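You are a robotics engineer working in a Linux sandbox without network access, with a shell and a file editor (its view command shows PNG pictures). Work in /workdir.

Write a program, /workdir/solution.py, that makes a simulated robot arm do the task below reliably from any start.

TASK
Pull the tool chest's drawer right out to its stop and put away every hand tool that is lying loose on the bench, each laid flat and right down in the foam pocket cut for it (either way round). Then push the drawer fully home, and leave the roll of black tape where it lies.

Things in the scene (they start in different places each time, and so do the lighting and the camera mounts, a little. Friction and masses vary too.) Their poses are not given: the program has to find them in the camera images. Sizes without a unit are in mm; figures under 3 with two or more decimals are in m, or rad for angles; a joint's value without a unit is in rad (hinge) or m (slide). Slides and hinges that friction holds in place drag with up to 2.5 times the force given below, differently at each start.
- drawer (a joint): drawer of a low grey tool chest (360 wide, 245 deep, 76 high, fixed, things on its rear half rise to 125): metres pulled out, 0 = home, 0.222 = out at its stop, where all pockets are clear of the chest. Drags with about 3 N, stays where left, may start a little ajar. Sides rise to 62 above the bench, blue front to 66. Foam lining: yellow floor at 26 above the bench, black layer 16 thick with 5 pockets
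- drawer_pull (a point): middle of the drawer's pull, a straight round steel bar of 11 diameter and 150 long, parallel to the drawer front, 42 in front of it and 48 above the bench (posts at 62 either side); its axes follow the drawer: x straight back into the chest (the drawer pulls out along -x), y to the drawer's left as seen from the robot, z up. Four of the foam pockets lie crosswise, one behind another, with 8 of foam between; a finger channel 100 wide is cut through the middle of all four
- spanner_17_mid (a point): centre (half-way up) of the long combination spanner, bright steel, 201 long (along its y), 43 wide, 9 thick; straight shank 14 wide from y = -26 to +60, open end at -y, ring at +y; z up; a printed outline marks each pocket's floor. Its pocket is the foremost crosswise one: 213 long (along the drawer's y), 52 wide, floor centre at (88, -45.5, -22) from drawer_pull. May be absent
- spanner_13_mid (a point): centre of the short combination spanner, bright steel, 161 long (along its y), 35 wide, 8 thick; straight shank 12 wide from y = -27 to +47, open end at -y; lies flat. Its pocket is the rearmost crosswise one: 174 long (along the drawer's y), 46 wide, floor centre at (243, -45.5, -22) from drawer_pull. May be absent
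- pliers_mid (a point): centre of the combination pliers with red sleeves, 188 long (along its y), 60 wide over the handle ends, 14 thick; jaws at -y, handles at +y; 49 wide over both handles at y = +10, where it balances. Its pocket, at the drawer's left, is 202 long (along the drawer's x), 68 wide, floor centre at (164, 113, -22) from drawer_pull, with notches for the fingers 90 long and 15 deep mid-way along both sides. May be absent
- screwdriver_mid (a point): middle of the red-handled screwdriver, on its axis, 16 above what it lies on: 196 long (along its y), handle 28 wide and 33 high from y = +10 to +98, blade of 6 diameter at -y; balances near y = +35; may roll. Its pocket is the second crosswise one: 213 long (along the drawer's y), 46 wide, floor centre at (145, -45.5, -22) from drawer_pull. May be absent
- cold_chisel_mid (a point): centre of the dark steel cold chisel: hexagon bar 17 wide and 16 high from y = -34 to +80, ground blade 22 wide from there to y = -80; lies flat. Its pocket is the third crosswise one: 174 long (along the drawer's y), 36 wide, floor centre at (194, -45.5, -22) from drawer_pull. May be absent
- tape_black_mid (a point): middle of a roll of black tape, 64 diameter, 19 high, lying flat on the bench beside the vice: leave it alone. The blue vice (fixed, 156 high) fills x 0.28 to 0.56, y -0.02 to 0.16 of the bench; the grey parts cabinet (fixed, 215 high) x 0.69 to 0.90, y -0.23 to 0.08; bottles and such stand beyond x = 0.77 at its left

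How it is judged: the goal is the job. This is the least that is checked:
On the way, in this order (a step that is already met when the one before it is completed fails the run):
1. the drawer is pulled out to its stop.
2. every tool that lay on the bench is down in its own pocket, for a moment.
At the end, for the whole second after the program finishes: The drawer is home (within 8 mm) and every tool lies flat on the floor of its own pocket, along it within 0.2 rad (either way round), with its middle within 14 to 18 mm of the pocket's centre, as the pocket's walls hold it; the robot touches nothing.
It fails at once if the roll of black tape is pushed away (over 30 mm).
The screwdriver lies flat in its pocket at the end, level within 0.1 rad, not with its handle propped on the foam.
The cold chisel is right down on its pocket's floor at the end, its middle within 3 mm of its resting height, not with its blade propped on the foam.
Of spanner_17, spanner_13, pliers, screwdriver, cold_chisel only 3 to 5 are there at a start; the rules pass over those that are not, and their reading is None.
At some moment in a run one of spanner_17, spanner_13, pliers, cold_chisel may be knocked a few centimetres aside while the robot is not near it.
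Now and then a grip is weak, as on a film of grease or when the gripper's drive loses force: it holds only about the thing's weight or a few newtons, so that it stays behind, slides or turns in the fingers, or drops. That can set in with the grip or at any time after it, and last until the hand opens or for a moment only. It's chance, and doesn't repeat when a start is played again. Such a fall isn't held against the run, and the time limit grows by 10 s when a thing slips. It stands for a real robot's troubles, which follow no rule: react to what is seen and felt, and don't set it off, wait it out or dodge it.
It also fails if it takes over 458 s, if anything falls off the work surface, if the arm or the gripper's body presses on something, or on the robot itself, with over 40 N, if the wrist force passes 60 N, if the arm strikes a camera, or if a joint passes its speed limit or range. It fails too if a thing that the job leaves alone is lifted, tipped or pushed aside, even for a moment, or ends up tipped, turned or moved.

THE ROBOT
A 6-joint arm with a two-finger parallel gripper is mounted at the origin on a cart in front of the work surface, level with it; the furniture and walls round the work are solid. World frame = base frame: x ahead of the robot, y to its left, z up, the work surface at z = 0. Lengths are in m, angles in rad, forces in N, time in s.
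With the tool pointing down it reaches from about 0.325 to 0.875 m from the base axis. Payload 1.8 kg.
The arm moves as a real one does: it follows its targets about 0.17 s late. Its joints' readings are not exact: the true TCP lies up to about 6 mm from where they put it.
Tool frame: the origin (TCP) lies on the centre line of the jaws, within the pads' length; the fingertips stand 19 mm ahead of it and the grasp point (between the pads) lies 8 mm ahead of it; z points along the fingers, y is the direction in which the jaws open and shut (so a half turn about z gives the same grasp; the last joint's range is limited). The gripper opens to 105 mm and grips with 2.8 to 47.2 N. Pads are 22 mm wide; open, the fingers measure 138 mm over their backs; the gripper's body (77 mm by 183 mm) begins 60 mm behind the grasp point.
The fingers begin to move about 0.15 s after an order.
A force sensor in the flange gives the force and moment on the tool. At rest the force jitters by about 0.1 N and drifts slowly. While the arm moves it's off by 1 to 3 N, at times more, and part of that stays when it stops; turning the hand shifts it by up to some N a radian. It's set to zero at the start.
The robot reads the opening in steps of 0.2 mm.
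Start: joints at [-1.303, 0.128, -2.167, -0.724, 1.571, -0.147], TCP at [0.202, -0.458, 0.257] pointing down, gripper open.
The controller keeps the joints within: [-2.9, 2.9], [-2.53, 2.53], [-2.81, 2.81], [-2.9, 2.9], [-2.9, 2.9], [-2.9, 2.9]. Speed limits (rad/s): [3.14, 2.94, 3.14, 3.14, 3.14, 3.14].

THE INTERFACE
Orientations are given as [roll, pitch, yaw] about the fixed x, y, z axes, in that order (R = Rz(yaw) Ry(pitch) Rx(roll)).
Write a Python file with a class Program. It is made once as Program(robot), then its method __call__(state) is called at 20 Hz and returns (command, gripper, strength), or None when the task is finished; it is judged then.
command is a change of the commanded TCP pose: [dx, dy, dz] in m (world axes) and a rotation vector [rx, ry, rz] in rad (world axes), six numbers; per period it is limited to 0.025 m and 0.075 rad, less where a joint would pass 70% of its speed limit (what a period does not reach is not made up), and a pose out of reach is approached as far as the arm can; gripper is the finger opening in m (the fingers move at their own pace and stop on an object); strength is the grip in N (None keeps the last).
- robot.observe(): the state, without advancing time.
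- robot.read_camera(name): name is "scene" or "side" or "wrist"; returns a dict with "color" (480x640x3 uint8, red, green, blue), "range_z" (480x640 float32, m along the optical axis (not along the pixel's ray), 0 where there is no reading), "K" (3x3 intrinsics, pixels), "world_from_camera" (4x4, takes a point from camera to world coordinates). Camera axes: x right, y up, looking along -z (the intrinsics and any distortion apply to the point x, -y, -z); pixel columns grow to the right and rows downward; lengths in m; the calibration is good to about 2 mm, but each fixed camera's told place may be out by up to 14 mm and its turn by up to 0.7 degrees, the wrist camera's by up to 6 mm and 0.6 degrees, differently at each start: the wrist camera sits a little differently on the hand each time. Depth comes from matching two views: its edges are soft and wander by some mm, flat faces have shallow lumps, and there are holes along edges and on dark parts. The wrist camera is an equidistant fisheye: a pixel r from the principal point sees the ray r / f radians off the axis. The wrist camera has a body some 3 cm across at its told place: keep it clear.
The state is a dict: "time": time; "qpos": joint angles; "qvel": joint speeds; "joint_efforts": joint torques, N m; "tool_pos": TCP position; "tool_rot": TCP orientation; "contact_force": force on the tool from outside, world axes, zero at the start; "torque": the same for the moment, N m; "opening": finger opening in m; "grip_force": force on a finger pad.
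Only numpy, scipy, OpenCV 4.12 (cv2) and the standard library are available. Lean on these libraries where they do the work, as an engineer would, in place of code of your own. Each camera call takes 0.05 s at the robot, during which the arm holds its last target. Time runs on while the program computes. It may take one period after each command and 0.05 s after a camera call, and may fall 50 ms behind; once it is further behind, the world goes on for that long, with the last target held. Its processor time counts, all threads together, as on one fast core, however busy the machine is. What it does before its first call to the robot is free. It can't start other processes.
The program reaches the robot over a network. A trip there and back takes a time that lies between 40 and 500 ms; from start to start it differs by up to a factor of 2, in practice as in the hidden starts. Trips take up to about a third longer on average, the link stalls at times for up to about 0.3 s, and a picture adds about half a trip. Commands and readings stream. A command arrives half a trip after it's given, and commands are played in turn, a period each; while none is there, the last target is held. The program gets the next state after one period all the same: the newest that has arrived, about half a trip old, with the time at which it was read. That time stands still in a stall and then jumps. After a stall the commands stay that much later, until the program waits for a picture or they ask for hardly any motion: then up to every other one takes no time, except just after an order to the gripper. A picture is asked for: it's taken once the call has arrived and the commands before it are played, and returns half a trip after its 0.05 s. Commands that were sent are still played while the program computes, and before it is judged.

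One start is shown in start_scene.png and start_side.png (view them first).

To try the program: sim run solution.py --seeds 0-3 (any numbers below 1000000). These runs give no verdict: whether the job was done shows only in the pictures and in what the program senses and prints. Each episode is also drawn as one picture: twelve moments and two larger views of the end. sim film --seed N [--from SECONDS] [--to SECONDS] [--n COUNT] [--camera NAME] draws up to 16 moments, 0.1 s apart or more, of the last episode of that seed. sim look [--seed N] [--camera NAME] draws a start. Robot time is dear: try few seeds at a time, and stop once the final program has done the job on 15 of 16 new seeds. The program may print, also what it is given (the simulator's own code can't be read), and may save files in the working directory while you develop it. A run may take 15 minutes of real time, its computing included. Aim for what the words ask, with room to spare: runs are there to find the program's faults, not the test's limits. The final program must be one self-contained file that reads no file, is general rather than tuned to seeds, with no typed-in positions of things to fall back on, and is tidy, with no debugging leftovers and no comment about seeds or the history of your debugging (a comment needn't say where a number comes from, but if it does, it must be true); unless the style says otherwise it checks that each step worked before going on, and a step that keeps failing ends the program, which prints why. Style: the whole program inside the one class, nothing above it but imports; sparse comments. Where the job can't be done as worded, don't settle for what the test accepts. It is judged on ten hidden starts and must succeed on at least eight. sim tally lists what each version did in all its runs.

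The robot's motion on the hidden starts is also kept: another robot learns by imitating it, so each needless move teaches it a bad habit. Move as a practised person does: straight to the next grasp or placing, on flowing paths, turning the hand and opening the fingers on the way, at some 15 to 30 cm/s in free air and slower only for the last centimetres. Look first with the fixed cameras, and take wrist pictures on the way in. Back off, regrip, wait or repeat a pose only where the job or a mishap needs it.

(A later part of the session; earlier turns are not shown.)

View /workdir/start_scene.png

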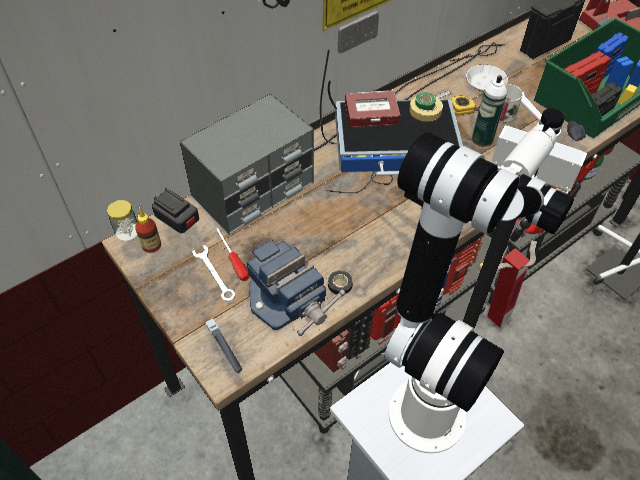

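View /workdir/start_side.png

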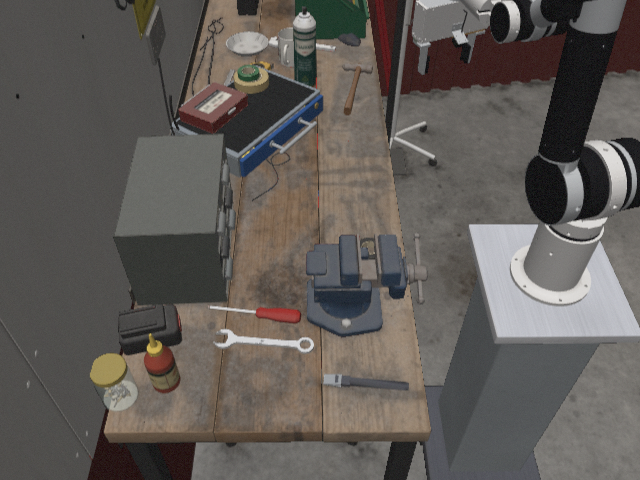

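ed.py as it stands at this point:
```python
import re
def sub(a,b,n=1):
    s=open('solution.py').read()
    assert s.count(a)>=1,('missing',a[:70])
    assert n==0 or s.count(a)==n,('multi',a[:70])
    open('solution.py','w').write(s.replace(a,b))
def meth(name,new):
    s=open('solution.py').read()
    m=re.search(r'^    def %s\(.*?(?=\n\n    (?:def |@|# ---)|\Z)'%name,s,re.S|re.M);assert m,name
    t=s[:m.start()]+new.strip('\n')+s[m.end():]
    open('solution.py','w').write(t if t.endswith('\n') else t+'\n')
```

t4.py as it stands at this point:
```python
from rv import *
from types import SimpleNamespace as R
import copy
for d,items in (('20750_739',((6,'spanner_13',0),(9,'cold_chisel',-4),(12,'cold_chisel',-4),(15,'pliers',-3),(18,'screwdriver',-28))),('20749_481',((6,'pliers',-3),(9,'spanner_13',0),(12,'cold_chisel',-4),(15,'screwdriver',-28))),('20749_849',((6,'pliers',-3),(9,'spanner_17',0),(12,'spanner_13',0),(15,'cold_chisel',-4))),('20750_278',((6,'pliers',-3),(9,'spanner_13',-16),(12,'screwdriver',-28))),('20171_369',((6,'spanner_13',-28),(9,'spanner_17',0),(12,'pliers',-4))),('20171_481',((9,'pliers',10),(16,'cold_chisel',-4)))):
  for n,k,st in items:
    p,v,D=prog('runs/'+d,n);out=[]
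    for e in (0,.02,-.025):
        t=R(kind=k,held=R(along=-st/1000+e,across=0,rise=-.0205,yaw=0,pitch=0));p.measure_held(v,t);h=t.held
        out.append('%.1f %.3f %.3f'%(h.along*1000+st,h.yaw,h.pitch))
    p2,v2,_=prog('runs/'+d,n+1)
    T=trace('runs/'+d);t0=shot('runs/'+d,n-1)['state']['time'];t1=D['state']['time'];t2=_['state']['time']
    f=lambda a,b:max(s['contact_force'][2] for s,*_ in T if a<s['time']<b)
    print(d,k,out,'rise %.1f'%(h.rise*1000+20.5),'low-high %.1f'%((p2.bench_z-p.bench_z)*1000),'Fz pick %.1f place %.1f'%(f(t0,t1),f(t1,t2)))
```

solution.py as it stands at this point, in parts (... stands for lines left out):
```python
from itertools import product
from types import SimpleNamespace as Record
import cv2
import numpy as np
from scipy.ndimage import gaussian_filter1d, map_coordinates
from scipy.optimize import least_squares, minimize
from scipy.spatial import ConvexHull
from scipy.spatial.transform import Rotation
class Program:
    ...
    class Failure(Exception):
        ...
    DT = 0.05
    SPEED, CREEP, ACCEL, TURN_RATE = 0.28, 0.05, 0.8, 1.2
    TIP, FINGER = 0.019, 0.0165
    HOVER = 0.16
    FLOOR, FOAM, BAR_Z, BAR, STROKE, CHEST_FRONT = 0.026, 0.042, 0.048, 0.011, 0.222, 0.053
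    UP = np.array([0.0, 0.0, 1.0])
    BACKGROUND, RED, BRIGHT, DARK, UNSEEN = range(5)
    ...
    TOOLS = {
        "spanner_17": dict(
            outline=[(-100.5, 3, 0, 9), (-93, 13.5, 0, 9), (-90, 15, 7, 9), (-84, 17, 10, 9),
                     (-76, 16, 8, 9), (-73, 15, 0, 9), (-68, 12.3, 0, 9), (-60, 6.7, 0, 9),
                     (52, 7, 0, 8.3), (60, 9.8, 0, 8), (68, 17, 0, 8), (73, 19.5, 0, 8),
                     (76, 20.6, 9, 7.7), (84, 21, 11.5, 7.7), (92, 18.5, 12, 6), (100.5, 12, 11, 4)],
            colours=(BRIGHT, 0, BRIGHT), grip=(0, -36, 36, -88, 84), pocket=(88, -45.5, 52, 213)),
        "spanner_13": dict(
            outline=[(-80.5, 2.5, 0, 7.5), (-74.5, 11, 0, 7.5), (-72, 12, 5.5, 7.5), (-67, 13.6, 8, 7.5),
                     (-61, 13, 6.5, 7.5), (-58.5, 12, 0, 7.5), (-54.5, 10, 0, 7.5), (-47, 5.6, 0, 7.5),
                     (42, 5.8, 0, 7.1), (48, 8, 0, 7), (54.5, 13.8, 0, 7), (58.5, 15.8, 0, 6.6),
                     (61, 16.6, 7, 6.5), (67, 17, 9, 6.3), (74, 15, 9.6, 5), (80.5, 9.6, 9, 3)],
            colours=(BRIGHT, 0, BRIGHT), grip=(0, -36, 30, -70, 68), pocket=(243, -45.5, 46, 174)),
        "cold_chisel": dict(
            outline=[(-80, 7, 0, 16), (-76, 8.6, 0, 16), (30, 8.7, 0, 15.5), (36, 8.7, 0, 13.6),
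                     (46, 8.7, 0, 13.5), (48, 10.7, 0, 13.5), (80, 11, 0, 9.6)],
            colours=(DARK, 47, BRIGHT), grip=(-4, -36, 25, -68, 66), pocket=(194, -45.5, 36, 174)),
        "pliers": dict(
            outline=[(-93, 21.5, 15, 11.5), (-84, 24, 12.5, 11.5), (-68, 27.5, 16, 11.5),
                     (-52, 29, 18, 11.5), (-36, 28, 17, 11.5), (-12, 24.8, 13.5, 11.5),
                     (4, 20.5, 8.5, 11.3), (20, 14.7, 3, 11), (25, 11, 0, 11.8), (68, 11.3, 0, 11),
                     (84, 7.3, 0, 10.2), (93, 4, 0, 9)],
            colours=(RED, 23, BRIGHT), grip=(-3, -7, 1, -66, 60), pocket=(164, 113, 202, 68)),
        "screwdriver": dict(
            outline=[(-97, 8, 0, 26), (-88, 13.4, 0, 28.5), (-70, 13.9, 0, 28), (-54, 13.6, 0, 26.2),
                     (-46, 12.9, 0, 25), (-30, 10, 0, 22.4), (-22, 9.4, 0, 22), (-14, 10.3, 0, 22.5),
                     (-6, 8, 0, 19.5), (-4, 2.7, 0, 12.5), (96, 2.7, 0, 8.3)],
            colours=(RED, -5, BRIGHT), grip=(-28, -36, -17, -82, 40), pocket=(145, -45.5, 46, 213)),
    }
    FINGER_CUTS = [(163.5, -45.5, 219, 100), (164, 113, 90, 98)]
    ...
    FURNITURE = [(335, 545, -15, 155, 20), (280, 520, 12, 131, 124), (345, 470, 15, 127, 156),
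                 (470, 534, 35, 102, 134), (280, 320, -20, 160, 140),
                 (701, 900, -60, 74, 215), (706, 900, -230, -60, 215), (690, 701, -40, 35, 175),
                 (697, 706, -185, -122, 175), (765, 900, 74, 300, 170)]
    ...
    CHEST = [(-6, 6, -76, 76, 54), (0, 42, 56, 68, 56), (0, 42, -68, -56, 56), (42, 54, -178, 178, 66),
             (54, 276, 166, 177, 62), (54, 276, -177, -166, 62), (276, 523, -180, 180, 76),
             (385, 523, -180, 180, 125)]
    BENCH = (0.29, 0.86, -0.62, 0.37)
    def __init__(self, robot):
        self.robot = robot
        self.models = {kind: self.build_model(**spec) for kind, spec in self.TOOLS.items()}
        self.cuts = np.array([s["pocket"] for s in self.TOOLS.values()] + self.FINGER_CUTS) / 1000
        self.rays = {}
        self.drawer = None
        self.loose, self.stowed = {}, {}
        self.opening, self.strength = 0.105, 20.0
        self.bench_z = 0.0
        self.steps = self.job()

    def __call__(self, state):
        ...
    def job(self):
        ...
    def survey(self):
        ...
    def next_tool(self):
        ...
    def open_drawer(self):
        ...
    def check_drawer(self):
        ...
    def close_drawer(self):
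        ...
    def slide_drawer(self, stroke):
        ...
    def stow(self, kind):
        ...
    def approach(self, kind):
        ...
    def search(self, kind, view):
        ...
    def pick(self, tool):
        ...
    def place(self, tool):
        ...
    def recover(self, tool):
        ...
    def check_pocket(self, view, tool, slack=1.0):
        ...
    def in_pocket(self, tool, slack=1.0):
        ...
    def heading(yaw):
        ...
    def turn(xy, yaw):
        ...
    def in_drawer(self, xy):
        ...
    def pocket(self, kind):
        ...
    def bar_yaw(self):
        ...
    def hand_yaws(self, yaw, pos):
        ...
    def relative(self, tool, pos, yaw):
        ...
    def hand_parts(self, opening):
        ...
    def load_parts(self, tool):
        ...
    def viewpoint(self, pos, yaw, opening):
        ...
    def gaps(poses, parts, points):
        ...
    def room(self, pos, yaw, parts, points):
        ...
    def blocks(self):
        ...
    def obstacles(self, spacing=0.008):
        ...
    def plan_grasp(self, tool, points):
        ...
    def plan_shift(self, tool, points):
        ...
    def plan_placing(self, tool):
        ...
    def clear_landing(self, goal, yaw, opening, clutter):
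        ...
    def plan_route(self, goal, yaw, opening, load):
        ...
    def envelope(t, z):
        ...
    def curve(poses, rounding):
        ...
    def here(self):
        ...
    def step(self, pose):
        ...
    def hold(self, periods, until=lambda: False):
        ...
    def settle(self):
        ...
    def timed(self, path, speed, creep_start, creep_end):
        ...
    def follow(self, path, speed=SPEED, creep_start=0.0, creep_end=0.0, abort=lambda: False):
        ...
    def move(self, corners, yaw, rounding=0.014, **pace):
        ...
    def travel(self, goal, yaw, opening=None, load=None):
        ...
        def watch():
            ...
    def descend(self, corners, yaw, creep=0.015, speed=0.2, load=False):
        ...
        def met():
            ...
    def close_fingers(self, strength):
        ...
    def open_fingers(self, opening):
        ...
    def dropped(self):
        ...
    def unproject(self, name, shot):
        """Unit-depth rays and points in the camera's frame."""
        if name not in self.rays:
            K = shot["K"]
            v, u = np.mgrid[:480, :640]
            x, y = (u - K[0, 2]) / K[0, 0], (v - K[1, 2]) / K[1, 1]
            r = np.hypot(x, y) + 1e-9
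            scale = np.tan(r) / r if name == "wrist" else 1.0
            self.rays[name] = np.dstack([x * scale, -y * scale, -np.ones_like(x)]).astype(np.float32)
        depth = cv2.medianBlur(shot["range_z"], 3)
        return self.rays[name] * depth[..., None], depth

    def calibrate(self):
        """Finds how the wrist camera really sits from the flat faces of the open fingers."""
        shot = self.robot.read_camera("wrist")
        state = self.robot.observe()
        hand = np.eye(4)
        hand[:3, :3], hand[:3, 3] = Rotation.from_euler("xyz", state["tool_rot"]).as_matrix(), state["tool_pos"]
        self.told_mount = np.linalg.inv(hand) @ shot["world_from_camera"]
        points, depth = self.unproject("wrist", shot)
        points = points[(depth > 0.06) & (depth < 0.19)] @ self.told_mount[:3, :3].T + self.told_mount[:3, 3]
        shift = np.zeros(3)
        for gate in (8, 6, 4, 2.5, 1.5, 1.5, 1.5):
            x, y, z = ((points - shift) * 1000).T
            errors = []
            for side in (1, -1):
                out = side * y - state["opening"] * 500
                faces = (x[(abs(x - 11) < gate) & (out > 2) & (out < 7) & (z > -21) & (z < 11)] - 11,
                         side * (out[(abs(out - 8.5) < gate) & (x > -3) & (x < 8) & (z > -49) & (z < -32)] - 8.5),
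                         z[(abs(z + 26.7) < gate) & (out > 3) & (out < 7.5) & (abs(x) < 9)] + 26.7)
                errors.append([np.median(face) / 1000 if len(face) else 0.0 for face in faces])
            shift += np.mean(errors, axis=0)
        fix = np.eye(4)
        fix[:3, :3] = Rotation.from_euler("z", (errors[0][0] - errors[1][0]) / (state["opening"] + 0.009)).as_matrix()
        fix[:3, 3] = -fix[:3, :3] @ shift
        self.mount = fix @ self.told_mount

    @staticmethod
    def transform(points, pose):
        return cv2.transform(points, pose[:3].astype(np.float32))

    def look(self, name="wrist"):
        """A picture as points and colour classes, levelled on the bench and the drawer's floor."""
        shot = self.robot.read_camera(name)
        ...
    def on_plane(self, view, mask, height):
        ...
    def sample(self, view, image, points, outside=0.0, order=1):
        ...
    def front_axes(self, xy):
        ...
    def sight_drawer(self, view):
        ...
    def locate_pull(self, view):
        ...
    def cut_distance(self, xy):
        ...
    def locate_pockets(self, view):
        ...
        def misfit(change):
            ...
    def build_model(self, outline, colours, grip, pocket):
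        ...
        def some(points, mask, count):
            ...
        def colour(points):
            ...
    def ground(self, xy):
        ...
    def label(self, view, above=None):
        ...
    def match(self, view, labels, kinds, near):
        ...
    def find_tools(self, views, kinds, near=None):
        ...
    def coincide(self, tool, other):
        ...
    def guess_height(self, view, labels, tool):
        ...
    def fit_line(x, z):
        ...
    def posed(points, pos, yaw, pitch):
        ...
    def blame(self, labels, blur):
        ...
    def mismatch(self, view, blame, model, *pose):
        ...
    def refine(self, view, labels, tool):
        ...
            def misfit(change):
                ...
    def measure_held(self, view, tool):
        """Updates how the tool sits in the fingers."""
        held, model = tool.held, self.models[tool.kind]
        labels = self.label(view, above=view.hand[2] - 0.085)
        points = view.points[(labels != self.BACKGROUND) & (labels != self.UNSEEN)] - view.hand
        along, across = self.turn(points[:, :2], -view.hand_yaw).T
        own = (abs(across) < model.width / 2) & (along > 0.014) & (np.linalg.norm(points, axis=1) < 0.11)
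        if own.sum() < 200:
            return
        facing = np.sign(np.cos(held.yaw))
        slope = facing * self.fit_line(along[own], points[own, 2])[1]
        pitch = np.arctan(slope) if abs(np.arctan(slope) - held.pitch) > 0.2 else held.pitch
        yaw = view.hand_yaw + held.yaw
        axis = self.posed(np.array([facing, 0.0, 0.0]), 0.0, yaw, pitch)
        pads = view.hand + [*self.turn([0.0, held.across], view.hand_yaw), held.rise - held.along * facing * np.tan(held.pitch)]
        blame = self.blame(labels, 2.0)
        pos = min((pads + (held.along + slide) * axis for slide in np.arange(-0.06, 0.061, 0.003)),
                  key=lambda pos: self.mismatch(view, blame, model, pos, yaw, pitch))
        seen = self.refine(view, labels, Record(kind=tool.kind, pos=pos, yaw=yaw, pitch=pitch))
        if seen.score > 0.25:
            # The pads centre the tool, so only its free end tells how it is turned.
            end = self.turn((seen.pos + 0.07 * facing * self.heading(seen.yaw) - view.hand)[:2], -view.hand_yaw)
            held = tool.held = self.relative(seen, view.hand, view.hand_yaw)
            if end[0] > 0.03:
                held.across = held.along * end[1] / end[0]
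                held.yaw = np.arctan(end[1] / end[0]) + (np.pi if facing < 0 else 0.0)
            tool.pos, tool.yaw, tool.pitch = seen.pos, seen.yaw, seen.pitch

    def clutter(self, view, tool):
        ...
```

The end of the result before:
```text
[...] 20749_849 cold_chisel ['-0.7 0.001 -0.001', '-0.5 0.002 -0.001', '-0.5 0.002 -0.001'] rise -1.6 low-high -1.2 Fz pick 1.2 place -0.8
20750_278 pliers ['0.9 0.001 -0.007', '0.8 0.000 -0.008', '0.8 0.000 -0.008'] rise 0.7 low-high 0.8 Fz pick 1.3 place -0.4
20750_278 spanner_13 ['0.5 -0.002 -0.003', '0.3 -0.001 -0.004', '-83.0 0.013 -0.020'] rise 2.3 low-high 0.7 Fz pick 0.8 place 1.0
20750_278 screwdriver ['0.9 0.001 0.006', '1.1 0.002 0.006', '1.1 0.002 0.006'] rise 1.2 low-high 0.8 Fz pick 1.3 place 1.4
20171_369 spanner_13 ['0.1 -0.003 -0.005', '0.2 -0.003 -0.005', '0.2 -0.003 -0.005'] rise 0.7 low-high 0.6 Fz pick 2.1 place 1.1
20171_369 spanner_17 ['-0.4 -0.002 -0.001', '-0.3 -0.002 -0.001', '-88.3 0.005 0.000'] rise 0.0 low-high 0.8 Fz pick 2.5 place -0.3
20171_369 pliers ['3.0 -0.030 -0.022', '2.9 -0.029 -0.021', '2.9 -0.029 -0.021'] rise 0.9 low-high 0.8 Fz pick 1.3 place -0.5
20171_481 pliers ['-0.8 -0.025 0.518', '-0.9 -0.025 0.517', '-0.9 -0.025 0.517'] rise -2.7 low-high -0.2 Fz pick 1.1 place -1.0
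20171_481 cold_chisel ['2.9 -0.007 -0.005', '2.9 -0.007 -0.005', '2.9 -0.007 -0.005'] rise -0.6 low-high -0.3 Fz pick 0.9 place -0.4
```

```bash
cd /workdir; cat > e.py <<'E'
from ed import *
meth('calibrate','''
    def calibrate(self):
        """Finds how the wrist camera really sits, and its depth scale, from the flat faces of the open fingers."""
        shot = self.robot.read_camera("wrist")
        state = self.robot.observe()
        hand = np.eye(4)
        hand[:3, :3], hand[:3, 3] = Rotation.from_euler("xyz", state["tool_rot"]).as_matrix(), state["tool_pos"]
        self.told_mount = np.linalg.inv(hand) @ shot["world_from_camera"]
        self.mount = self.told_mount.copy()
        points, depth = self.unproject("wrist", shot)
        points, scale, gap = points[(depth > 0.06) & (depth < 0.19)], 1.0, state["opening"] * 1000
        for gate in (9, 7, 5, 3, 2, 1.5, 1.5, 1.5):
            x, y, z = (scale * points @ self.mount[:3, :3].T + self.mount[:3, 3]).T * 1000
            errors = []
            for side in (1, -1):
                out = side * y - gap / 2
                faces = (x[(abs(x - 11) < gate) & (out > 2) & (out < 7) & (z > -22) & (z < 10)] - 11,
                         side * (out[(abs(out - 8.7) < gate) & (x > -3) & (x < 8) & (z > -50) & (z < -33)] - 8.7),
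                         z[(abs(z + 27.5) < gate) & (out > 3) & (out < 7.5) & (abs(x) < 9)] + 27.5)
                errors.append([np.median(face) if len(face) else 0.0 for face in faces])
            self.mount[:3, 3] -= np.mean(errors, axis=0) / 1000
            if gate < 3:
                skew, stretch, _ = np.subtract(*errors)
                self.mount[:3] = Rotation.from_euler("z", skew / (gap + 9)).as_matrix() @ self.mount[:3]
                scale /= 1 + stretch / (gap + 17.4)
        self.depth_scale = float(scale)
''')
sub('''        depth = cv2.medianBlur(shot["range_z"], 3)
''','''        depth = cv2.medianBlur(shot["range_z"], 3) * (self.depth_scale if name == "wrist" else 1.0)
''')
sub('self.bench_z = 0.0\n','self.bench_z, self.depth_scale = 0.0, 1.0\n')
sub('''(np.linalg.norm(points, axis=1) < 0.11)''','''(np.linalg.norm(points, axis=1) < 0.17)''')
sub('''        pos = min((pads + (held.along + slide) * axis for slide in np.arange(-0.06, 0.061, 0.003)),
''','''        least = np.percentile((points[own] + view.hand - pads) @ axis, 98) - model.length / 2 - 0.005
        pos = min((pads + shift * axis for shift in least + np.arange(0, 0.05, 0.003)),
''')
E
python3 e.py; sed -i "s/bz=s.bench_z)/bz=s.bench_z, ds=s.depth_scale)/" wrap.txt
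python3 - <<'E'
s=open('/workdir/rv.py').read()
s=s.replace("    p.pos=D","    p.robot=Fake(shot(d,1));p.calibrate();p.robot=Fake(D)\n    p.pos=D");open('/workdir/rv.py','w').write(s)
E
sed -i "s/print(d,k,out,/print(d,k,out,'sc %.4f'%p.depth_scale,/" t4.py; python3 t4.py
cat > inj.txt <<'E'
    def travel(s, goal, yaw, opening=None, load=None):
        if not hasattr(s, 'rng'): s.rng = np.random.default_rng(int(time.time() * 1000) % 100000 + int(abs(s.drawer.pos[0]) * 1e6)); s.done = set()
        if load and load.kind not in s.done and s.rng.random() < PROB:
            s.done.add(load.kind); d = np.linalg.norm(goal - s.here()); s.fire = s.count + int(s.rng.uniform(6, 20 + d * 85)); s.mode = s.rng.choice(MODES)
        return (yield from super().travel(goal, yaw, opening, load))
    count, fire = 0, -99
    call0 = __call__
    def __call__(s, st):
        r = s.call0(st); s.count += 1
        if r and 0 <= s.count - s.fire < 5 and r[1] == 0:
            if s.count == s.fire: s.P('INJECT', s.mode, s.here().round(3)); s.w0 = st['opening']
            return (r[0], s.w0 + .006, r[2]) if s.mode == 'drop' else (r[0], r[1], 2.8)
        return r
E
cat > goi.sh <<'E'
cd /workdir; (cat solution.py; echo "PROB=$2; MODES=$3"; cat wrap.txt inj.txt) > dbg_drop.py; sim run dbg_drop.py --seeds $1
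E
sh goi.sh 8-11 0.8 "['drop']"
```

```text
20750_739 spanner_13 ['-0.3 -0.001 0.000', '-0.3 -0.001 0.000', '-0.3 -0.001 0.000'] sc 0.9948 rise 1.4 low-high -0.2 Fz pick 2.1 place 0.4
20750_739 cold_chisel ['-2.4 -0.004 -0.004', '-2.4 -0.004 -0.004', '-2.4 -0.004 -0.004'] sc 0.9948 rise 1.2 low-high -0.2 Fz pick 1.7 place 5.7
20750_739 cold_chisel ['-1.5 -0.002 -0.113', '-1.5 -0.002 -0.113', '-1.5 -0.002 -0.113'] sc 0.9948 rise 0.7 low-high -0.1 Fz pick 2.6 place 5.5
20750_739 pliers ['1.3 -0.001 -0.023', '1.3 -0.001 -0.023', '1.3 -0.001 -0.023'] sc 0.9948 rise 1.2 low-high -0.2 Fz pick 1.1 place -0.6
20750_739 screwdriver ['0.3 0.010 0.007', '0.3 0.010 0.007', '0.3 0.010 0.007'] sc 0.9948 rise 1.4 low-high -0.2 Fz pick 1.3 place 0.7
20749_481 pliers ['-1.9 0.004 -0.022', '-1.9 0.004 -0.022', '-1.9 0.004 -0.022'] sc 1.0024 rise 0.1 low-high 0.1 Fz pick 1.0 place -1.1
20749_481 spanner_13 ['-0.1 -0.006 -0.004', '-0.1 -0.006 -0.004', '-0.1 -0.006 -0.004'] sc 1.0024 rise 0.4 low-high 0.0 Fz pick 1.0 place 0.4
20749_481 cold_chisel ['0.1 -0.005 -0.005', '0.1 -0.005 -0.005', '0.1 -0.005 -0.005'] sc 1.0024 rise 0.2 low-high 0.0 Fz pick 0.7 place -0.6
20749_481 screwdriver ['-5.4 -0.010 0.004', '-5.4 -0.010 0.004', '-5.4 -0.010 0.004'] sc 1.0024 rise 0.1 low-high 0.0 Fz pick 0.7 place 1.2
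20749_849 pliers ['0.4 0.004 -0.026', '0.4 0.004 -0.026', '0.4 0.004 -0.026'] sc 1.0088 rise -1.4 low-high -0.2 Fz pick 1.2 place -1.0
20749_849 spanner_17 ['-0.7 -0.002 0.000', '-0.7 -0.002 0.000', '-0.7 -0.002 0.000'] sc 1.0088 rise -0.9 low-high -0.1 Fz pick 1.0 place -0.5
20749_849 spanner_13 ['1.2 0.002 -0.004', '1.2 0.002 -0.004', '1.2 0.002 -0.004'] sc 1.0088 rise -1.2 low-high -0.2 Fz pick 1.1 place 0.3
20749_849 cold_chisel ['-0.1 0.002 -0.001', '-0.1 0.002 -0.001', '-0.1 0.002 -0.001'] sc 1.0088 rise -1.0 low-high -0.2 Fz pick 1.2 place -0.8
20750_278 pliers ['0.5 0.002 -0.008', '0.5 0.002 -0.008', '0.5 0.002 -0.008'] sc 0.9940 rise 1.7 low-high 0.0 Fz pick 1.3 place -0.4
20750_278 spanner_13 ['-0.1 -0.001 -0.004', '-0.1 -0.001 -0.004', '-0.1 -0.001 -0.004'] sc 0.9940 rise 1.8 low-high -0.1 Fz pick 0.8 place 1.0
20750_278 screwdriver ['0.8 0.002 0.007', '0.8 0.002 0.007', '0.8 0.002 0.007'] sc 0.9940 rise 2.2 low-high 0.0 Fz pick 1.3 place 1.4
20171_369 spanner_13 ['-0.2 -0.004 -0.006', '-0.2 -0.004 -0.006', '-0.2 -0.004 -0.006'] sc 0.9926 rise 1.8 low-high -0.3 Fz pick 2.1 place 1.1
20171_369 spanner_17 ['-0.6 -0.002 -0.000', '-0.6 -0.002 -0.000', '-0.6 -0.002 -0.000'] sc 0.9926 rise 2.0 low-high -0.2 Fz pick 2.5 place -0.3
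20171_369 pliers ['2.5 -0.031 -0.022', '2.5 -0.031 -0.022', '2.5 -0.031 -0.022'] sc 0.9926 rise 1.9 low-high -0.2 Fz pick 1.3 place -0.5
20171_481 pliers ['-0.9 -0.026 0.518', '-0.9 -0.026 0.518', '-0.9 -0.026 0.518'] sc 1.0024 rise -2.0 low-high 0.1 Fz pick 1.1 place -1.0
20171_481 cold_chisel ['3.1 -0.007 -0.005', '3.1 -0.007 -0.005', '3.1 -0.007 -0.005'] sc 1.0024 rise 0.1 low-high 0.0 Fz pick 0.9 place -0.4
seed 8: ran (86.48 s, 3.42 s of it while the program computed)
  peaks (forces smoothed over 0.04 s; joint_speed as a share of its limit): {'wrist_N': 26.35, 'joint_speed': 0.41}
  printed:
    /workdir/runs/21015_246
    1.3 #3 found spanner_17(413 264 0.0 y-0.008 p0.000 s0.93) screwdriver(619 167 0.0 y-0.159 p0.000 s0.87) pliers(578 -97 0.0 y0.003 p0.000 s0.85) cold_chisel(655 240 0.0 y-0.098 p0.000 s0.77)
    4.9 #4 pull [ 532.2 -387.3] d [ 7.  24.6] -0.619 ajar 25.4
    9.6 #4 slide -196.6 moved 197.5 open 16.9 True
    12.1 #5 found pliers(589 -94 0.5 y0.025 p0.003 s0.93)
    14.1 #5 pick True st -3 room 19 w 50.0 op 46.6 tip 2.0 bz -2.7
    15.6 #5 INJECT drop [ 0.567 -0.269  0.167]
    16.3 #6 held d along 0.5 across -0.0 rise -8.7 yaw -0.006 pitch -0.031 op 52.7 drawer 0.1 -0.8 -0.004
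    17.4 #6 DESCENT ABORTED
    17.4 #6 DROPPED pliers [ 0.565 -0.188  0.14 ]
    19.3 #7 found pliers(565 -279 26.5 y-0.665 p0.003 s0.81)
    20.7 #8 found pliers(565 -279 26.4 y-0.654 p0.000 s0.85)
    23.8 #9 found cold_chisel(600 314 0.3 y-2.784 p0.006 s0.55)
    25.2 #10 found cold_chisel(665 338 0.4 y0.351 p0.007 s0.89)
    26.7 #11 found cold_chisel(665 338 0.4 y0.349 p0.008 s0.90)
    28.7 #11 pick True st -4 room 50 w 17.4 op 16.7 tip 2.0 bz -3.9
    29.9 #11 INJECT drop [0.623 0.17  0.177]
    31.0 #11 DROPPED cold_chisel [0.629 0.188 0.171]
    33.1 #12 found cold_chisel(636 91 0.2 y0.003 p0.002 s0.74)
    34.6 #13 found cold_chisel(636 90 0.3 y0.005 p0.004 s0.97)
    36.6 #13 pick True st -32 room 13 w 17.3 op 16.7 tip 1.8 bz -3.1
    40.7 #14 held d along -1.0 across 0.0 rise -0.3 yaw 0.001 pitch -0.004 op 16.7 drawer -0.6 0.3 0.002
    42.7 #15 check cold_chisel ok al -0.8 ac 0.6 z 0.4 yaw 0.003 p 0.005 s 0.93
    46.9 #16 found spanner_17(421 279 0.1 y-0.001 p0.007 s0.86)
    49.0 #16 pick True st 0 room 50 w 13.8 op 13.7 tip 1.6 bz -2.2
    50.8 #16 INJECT drop [0.568 0.008 0.201]
    51.8 #16 DROPPED spanner_17 [0.565 0.034 0.202]
    54.0 #17 found spanner_17(580 -6 0.0 y0.544 p0.007 s0.68)
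    56.6 #17 pick True st 36 room 7 w 14.0 op 13.5 tip 1.9 bz -3.0
    57.5 #17 DROPPED spanner_17 [0.611 0.012 0.023]
    58.5 #18 found spanner_17(586 -4 -0.1 y0.556 p0.009 s0.93)
    61.0 #18 pick True st 28 room 7 w 13.9 op 13.5 tip 1.7 bz -3.0
    63.9 #19 held d along 0.5 across 0.3 rise 0.1 yaw -0.012 pitch 0.009 op 13.5 drawer 0.8 0.4 0.001
    66.0 #20 check spanner_17 ok al 0.2 ac 1.9 z -0.3 yaw 0.011 p 0.012 s 0.63
    69.5 #21 found screwdriver(628 182 0.8 y-0.156 p0.010 s0.90)
    71.5 #21 pick True st -28 room 30 w 23.1 op 24.5 tip 2.2 bz -3.1
    75.6 #22 held d along 0.6 across -0.1 rise 0.2 yaw -0.002 pitch 0.006 op 24.5 drawer -0.4 0.5 -0.004
    77.6 #23 check screwdriver ok al 0.1 ac 0.3 z 1.2 yaw 0.004 p 0.013 s 0.83
    79.4 #24 check pliers ok al -3.5 ac -1.2 z 0.4 yaw -0.027 p 0.001 s 0.90
    79.4 #24 check cold_chisel ok al -3.1 ac 0.7 z -0.0 yaw 0.003 p 0.007 s 0.85
    79.4 #24 check spanner_17 ok al -0.1 ac 1.5 z -0.2 yaw 0.006 p 0.008 s 0.70
    79.4 #24 check screwdriver ok al 0.7 ac 0.5 z 0.5 yaw 0.009 p 0.008 s 0.78
    83.9 #24 slide 222.0 moved 222.3 open 15.7 True
    85.0 #25 pull [ 552.5 -403.2] d [-0.5  0.8] -0.615 ajar -0.9
    Put away: pliers, cold_chisel, spanner_17, screwdriver.
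seed 9: ran (96.59 s, 3.44 s of it while the program computed)
  peaks (forces smoothed over 0.04 s; joint_speed as a share of its limit): {'wrist_N': 22.41, 'joint_speed': 0.4}
  printed:
    /workdir/runs/21015_516
    0.9 #3 found screwdriver(665 265 0.0 y0.041 p0.000 s0.94) spanner_13(587 -89 0.0 y0.085 p0.000 s0.92) pliers(421 282 0.0 y0.041 p0.000 s0.90) spanner_17(644 102 0.0 y-0.008 p0.000 s0.84) cold_chisel(630 171 0.0 y0.089 p0.000 s0.82)
    4.2 #4 pull [ 547.6 -411.5] d [-10.    1.1] -0.609 ajar 21.2
    8.7 #4 slide -200.8 moved 202.1 open 15.9 True
    11.1 #5 found spanner_13(594 -88 -0.1 y0.082 p0.009 s0.92)
    13.1 #5 pick True st 0 room 26 w 11.5 op 10.7 tip 1.5 bz -2.8
    14.8 #5 INJECT drop [ 0.559 -0.351  0.152]
    15.9 #6 DROPPED spanner_13 [ 0.565 -0.329  0.152]
    17.4 #7 found spanner_13(565 -361 42.2 y1.150 p-0.026 s0.71)
    18.8 #8 found spanner_13(564 -363 41.5 y1.144 p0.013 s0.81)
    21.1 #8 pick True st 0 room 3 w 11.5 op 10.5 tip 45.1 bz -3.5
    22.7 #9 held d along 2.5 across -0.0 rise 1.1 yaw -0.004 pitch 0.006 op 10.3 drawer -0.5 0.4 0.001
    24.6 #10 check spanner_13 ok al -0.1 ac 0.6 z -0.0 yaw 0.003 p 0.005 s 0.75
    28.1 #11 found spanner_17(641 99 -0.1 y-0.008 p0.008 s0.86)
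    30.0 #11 pick True st 0 room 10 w 13.8 op 13.7 tip 1.5 bz -3.3
    33.2 #11 INJECT drop [ 0.452 -0.358  0.172]
    33.9 #12 held UNSEEN op 7.8 drawer 1.1 -0.3 -0.002
    33.9 #12 landing raised 16.0
    34.1 #12 DESCENT ABORTED
    34.1 #12 DROPPED spanner_17 [ 0.472 -0.329  0.174]
    35.3 #13 found spanner_17(437 -379 33.6 y0.946 p0.092 s0.85)
    36.4 #14 found spanner_17(436 -380 33.5 y0.948 p0.094 s0.88)
    38.6 #14 pick True st 0 room 4 w 13.8 op 13.7 tip 36.1 bz -2.9
    39.8 #15 held d along 2.9 across -0.0 rise 0.5 yaw -0.002 pitch 0.092 op 13.7 drawer 0.1 0.3 0.000
    41.9 #16 check spanner_17 ok al -0.5 ac 0.7 z -0.1 yaw 0.007 p 0.009 s 0.72
    45.3 #17 found cold_chisel(582 221 0.1 y0.357 p0.005 s0.72)
    46.5 #18 found cold_chisel(581 220 0.3 y0.334 p0.007 s0.94)
    48.8 #18 pick True st -12 room 4 w 17.3 op 16.7 tip 1.8 bz -3.1
    50.8 #18 INJECT drop [ 0.573 -0.141  0.176]
    51.8 #18 DROPPED cold_chisel [ 0.576 -0.113  0.178]
    53.7 #19 found cold_chisel(606 -146 0.3 y0.523 p0.005 s0.85)
    55.8 #19 pick True st -4 room 15 w 17.4 op 16.7 tip 1.9 bz -3.0
    58.2 #20 held d along -1.9 across -0.0 rise -0.1 yaw -0.005 pitch 0.002 op 16.7 drawer -0.4 0.0 0.001
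    60.0 #21 check cold_chisel ok al -0.9 ac 4.2 z -0.1 yaw -0.054 p 0.013 s 0.40
    64.2 #22 found pliers(419 282 0.6 y0.058 p0.005 s0.87)
    66.0 #22 pick True st -3 room 50 w 50.0 op 47.4 tip 2.1 bz -2.3
    69.2 #22 INJECT drop [ 0.58  -0.297  0.17 ]
    69.7 #23 held d along 1.4 across -0.0 rise -0.3 yaw -0.005 pitch -0.026 op 50.0 drawer -0.2 -1.6 -0.001
    70.8 #23 DESCENT ABORTED
    70.8 #23 DROPPED pliers [ 0.587 -0.215  0.183]
    72.5 #24 found pliers(573 -304 26.6 y-0.685 p0.004 s0.45)
    73.7 #25 found pliers(577 -302 26.6 y-0.680 p0.000 s0.50)
    76.6 #26 found screwdriver(660 276 0.6 y0.098 p0.008 s0.95)
    78.4 #26 pick True st -28 room 49 w 23.1 op 24.9 tip 2.0 bz -3.6
    81.9 #26 INJECT drop [ 0.509 -0.336  0.177]
    82.9 #27 DROPPED screwdriver [ 0.52  -0.311  0.179]
    84.3 #28 found
    84.3 #28 SEARCH screwdriver
    84.3 #28 found
    85.2 #30 found
    85.2 #30 route len 0.15 top 0.30 cpu 0.00
    87.4 #31 found
    87.4 #31 route len 0.34 top 0.30 cpu 0.00
    89.5 #32 found
    89.5 #32 route len 0.41 top 0.30 cpu 0.00
    92.0 #33 found
    92.0 #33 route len 0.57 top 0.30 cpu 0.00
    95.1 #34 found
    Stopped: the screwdriver is nowhere to be seen
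seed 10: ran (23.24 s, 1.17 s of it while the program computed)
  peaks (forces smoothed over 0.04 s; joint_speed as a share of its limit): {'wrist_N': 24.99, 'joint_speed': 0.34}
  printed:
    /workdir/runs/21014_435
    1.4 #3 found spanner_13(415 292 0.0 y0.062 p0.000 s0.93) screwdriver(572 -76 0.0 y0.007 p0.000 s0.83) cold_chisel(653 263 0.0 y-0.062 p0.000 s0.73) pliers(633 175 0.0 y0.051 p0.000 s0.73)
    4.8 #4 pull [ 554.3 -417.1] d [-1.5  2.1] -0.701 ajar 14.9
    8.7 #4 slide -207.1 moved 207.8 open 10.9 True
    12.0 #5 found pliers(644 173 0.5 y0.059 p0.003 s0.95)
    14.0 #5 pick True st -3 room 31 w 50.0 op 47.2 tip 2.0 bz -3.3
    16.1 #5 INJECT drop [ 0.578 -0.048  0.2  ]
    17.2 #5 DROPPED pliers [ 0.576 -0.028  0.2  ]
    19.4 #6 found
    19.4 #6 SEARCH pliers
    19.4 #6 found screwdriver(584 -87 0.3 y0.066 p-0.034 s0.92) pliers(686 -102 6.6 y-1.363 p-0.053 s0.55)
    19.4 #6 route len 0.19 top 0.26 cpu 0.00
    21.5 #7 found pliers(686 -102 5.9 y-1.371 p-0.053 s0.54)
    Stopped: there is no room to grasp the pliers
seed 11: ran (22.86 s, 1.19 s of it while the program computed)
  peaks (forces smoothed over 0.04 s; joint_speed as a share of its limit): {'wrist_N': 43.48, 'joint_speed': 0.4}
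  printed:
    /workdir/runs/21015_994
    1.6 #3 found spanner_13(621 180 0.0 y0.056 p0.000 s0.92) spanner_17(642 252 0.0 y-0.112 p0.000 s0.87) screwdriver(643 110 0.0 y-0.145 p0.000 s0.87) cold_chisel(416 274 0.0 y-0.095 p0.000 s0.84) pliers(584 -88 0.0 y0.007 p0.000 s0.84)
    5.2 #4 pull [ 558. -421.] d [-23.1  18.4] -0.659 ajar 10.8
    10.1 #4 slide -211.2 moved 214.2 open 14.9 True
    12.7 #5 found pliers(584 -89 0.4 y0.021 p0.004 s0.93)
    14.9 #5 pick True st -3 room 19 w 50.0 op 47.0 tip 2.0 bz -2.0
    17.2 #6 held d along 0.5 across 0.0 rise -0.7 yaw 0.006 pitch -0.022 op 47.0 drawer 0.8 -2.0 -0.003
    17.5 #6 INJECT drop [ 0.589 -0.302  0.146]
    19.3 #7 check pliers BAD al 14.0 ac -2.2 z 15.4 yaw 0.017 p -0.332 s 0.41
    21.1 #8 found pliers(607 -301 26.4 y-0.536 p0.001 s0.82)
    Stopped: there is no room to grasp the pliers
seed 8 drawn, picture: /workdir/pics/film_28_8.png
seed 9 drawn, picture: /workdir/pics/film_28_9.png
seed 10 drawn, picture: /workdir/pics/film_28_10.png
seed 11 drawn, picture: /workdir/pics/film_28_11.png
4 run
```

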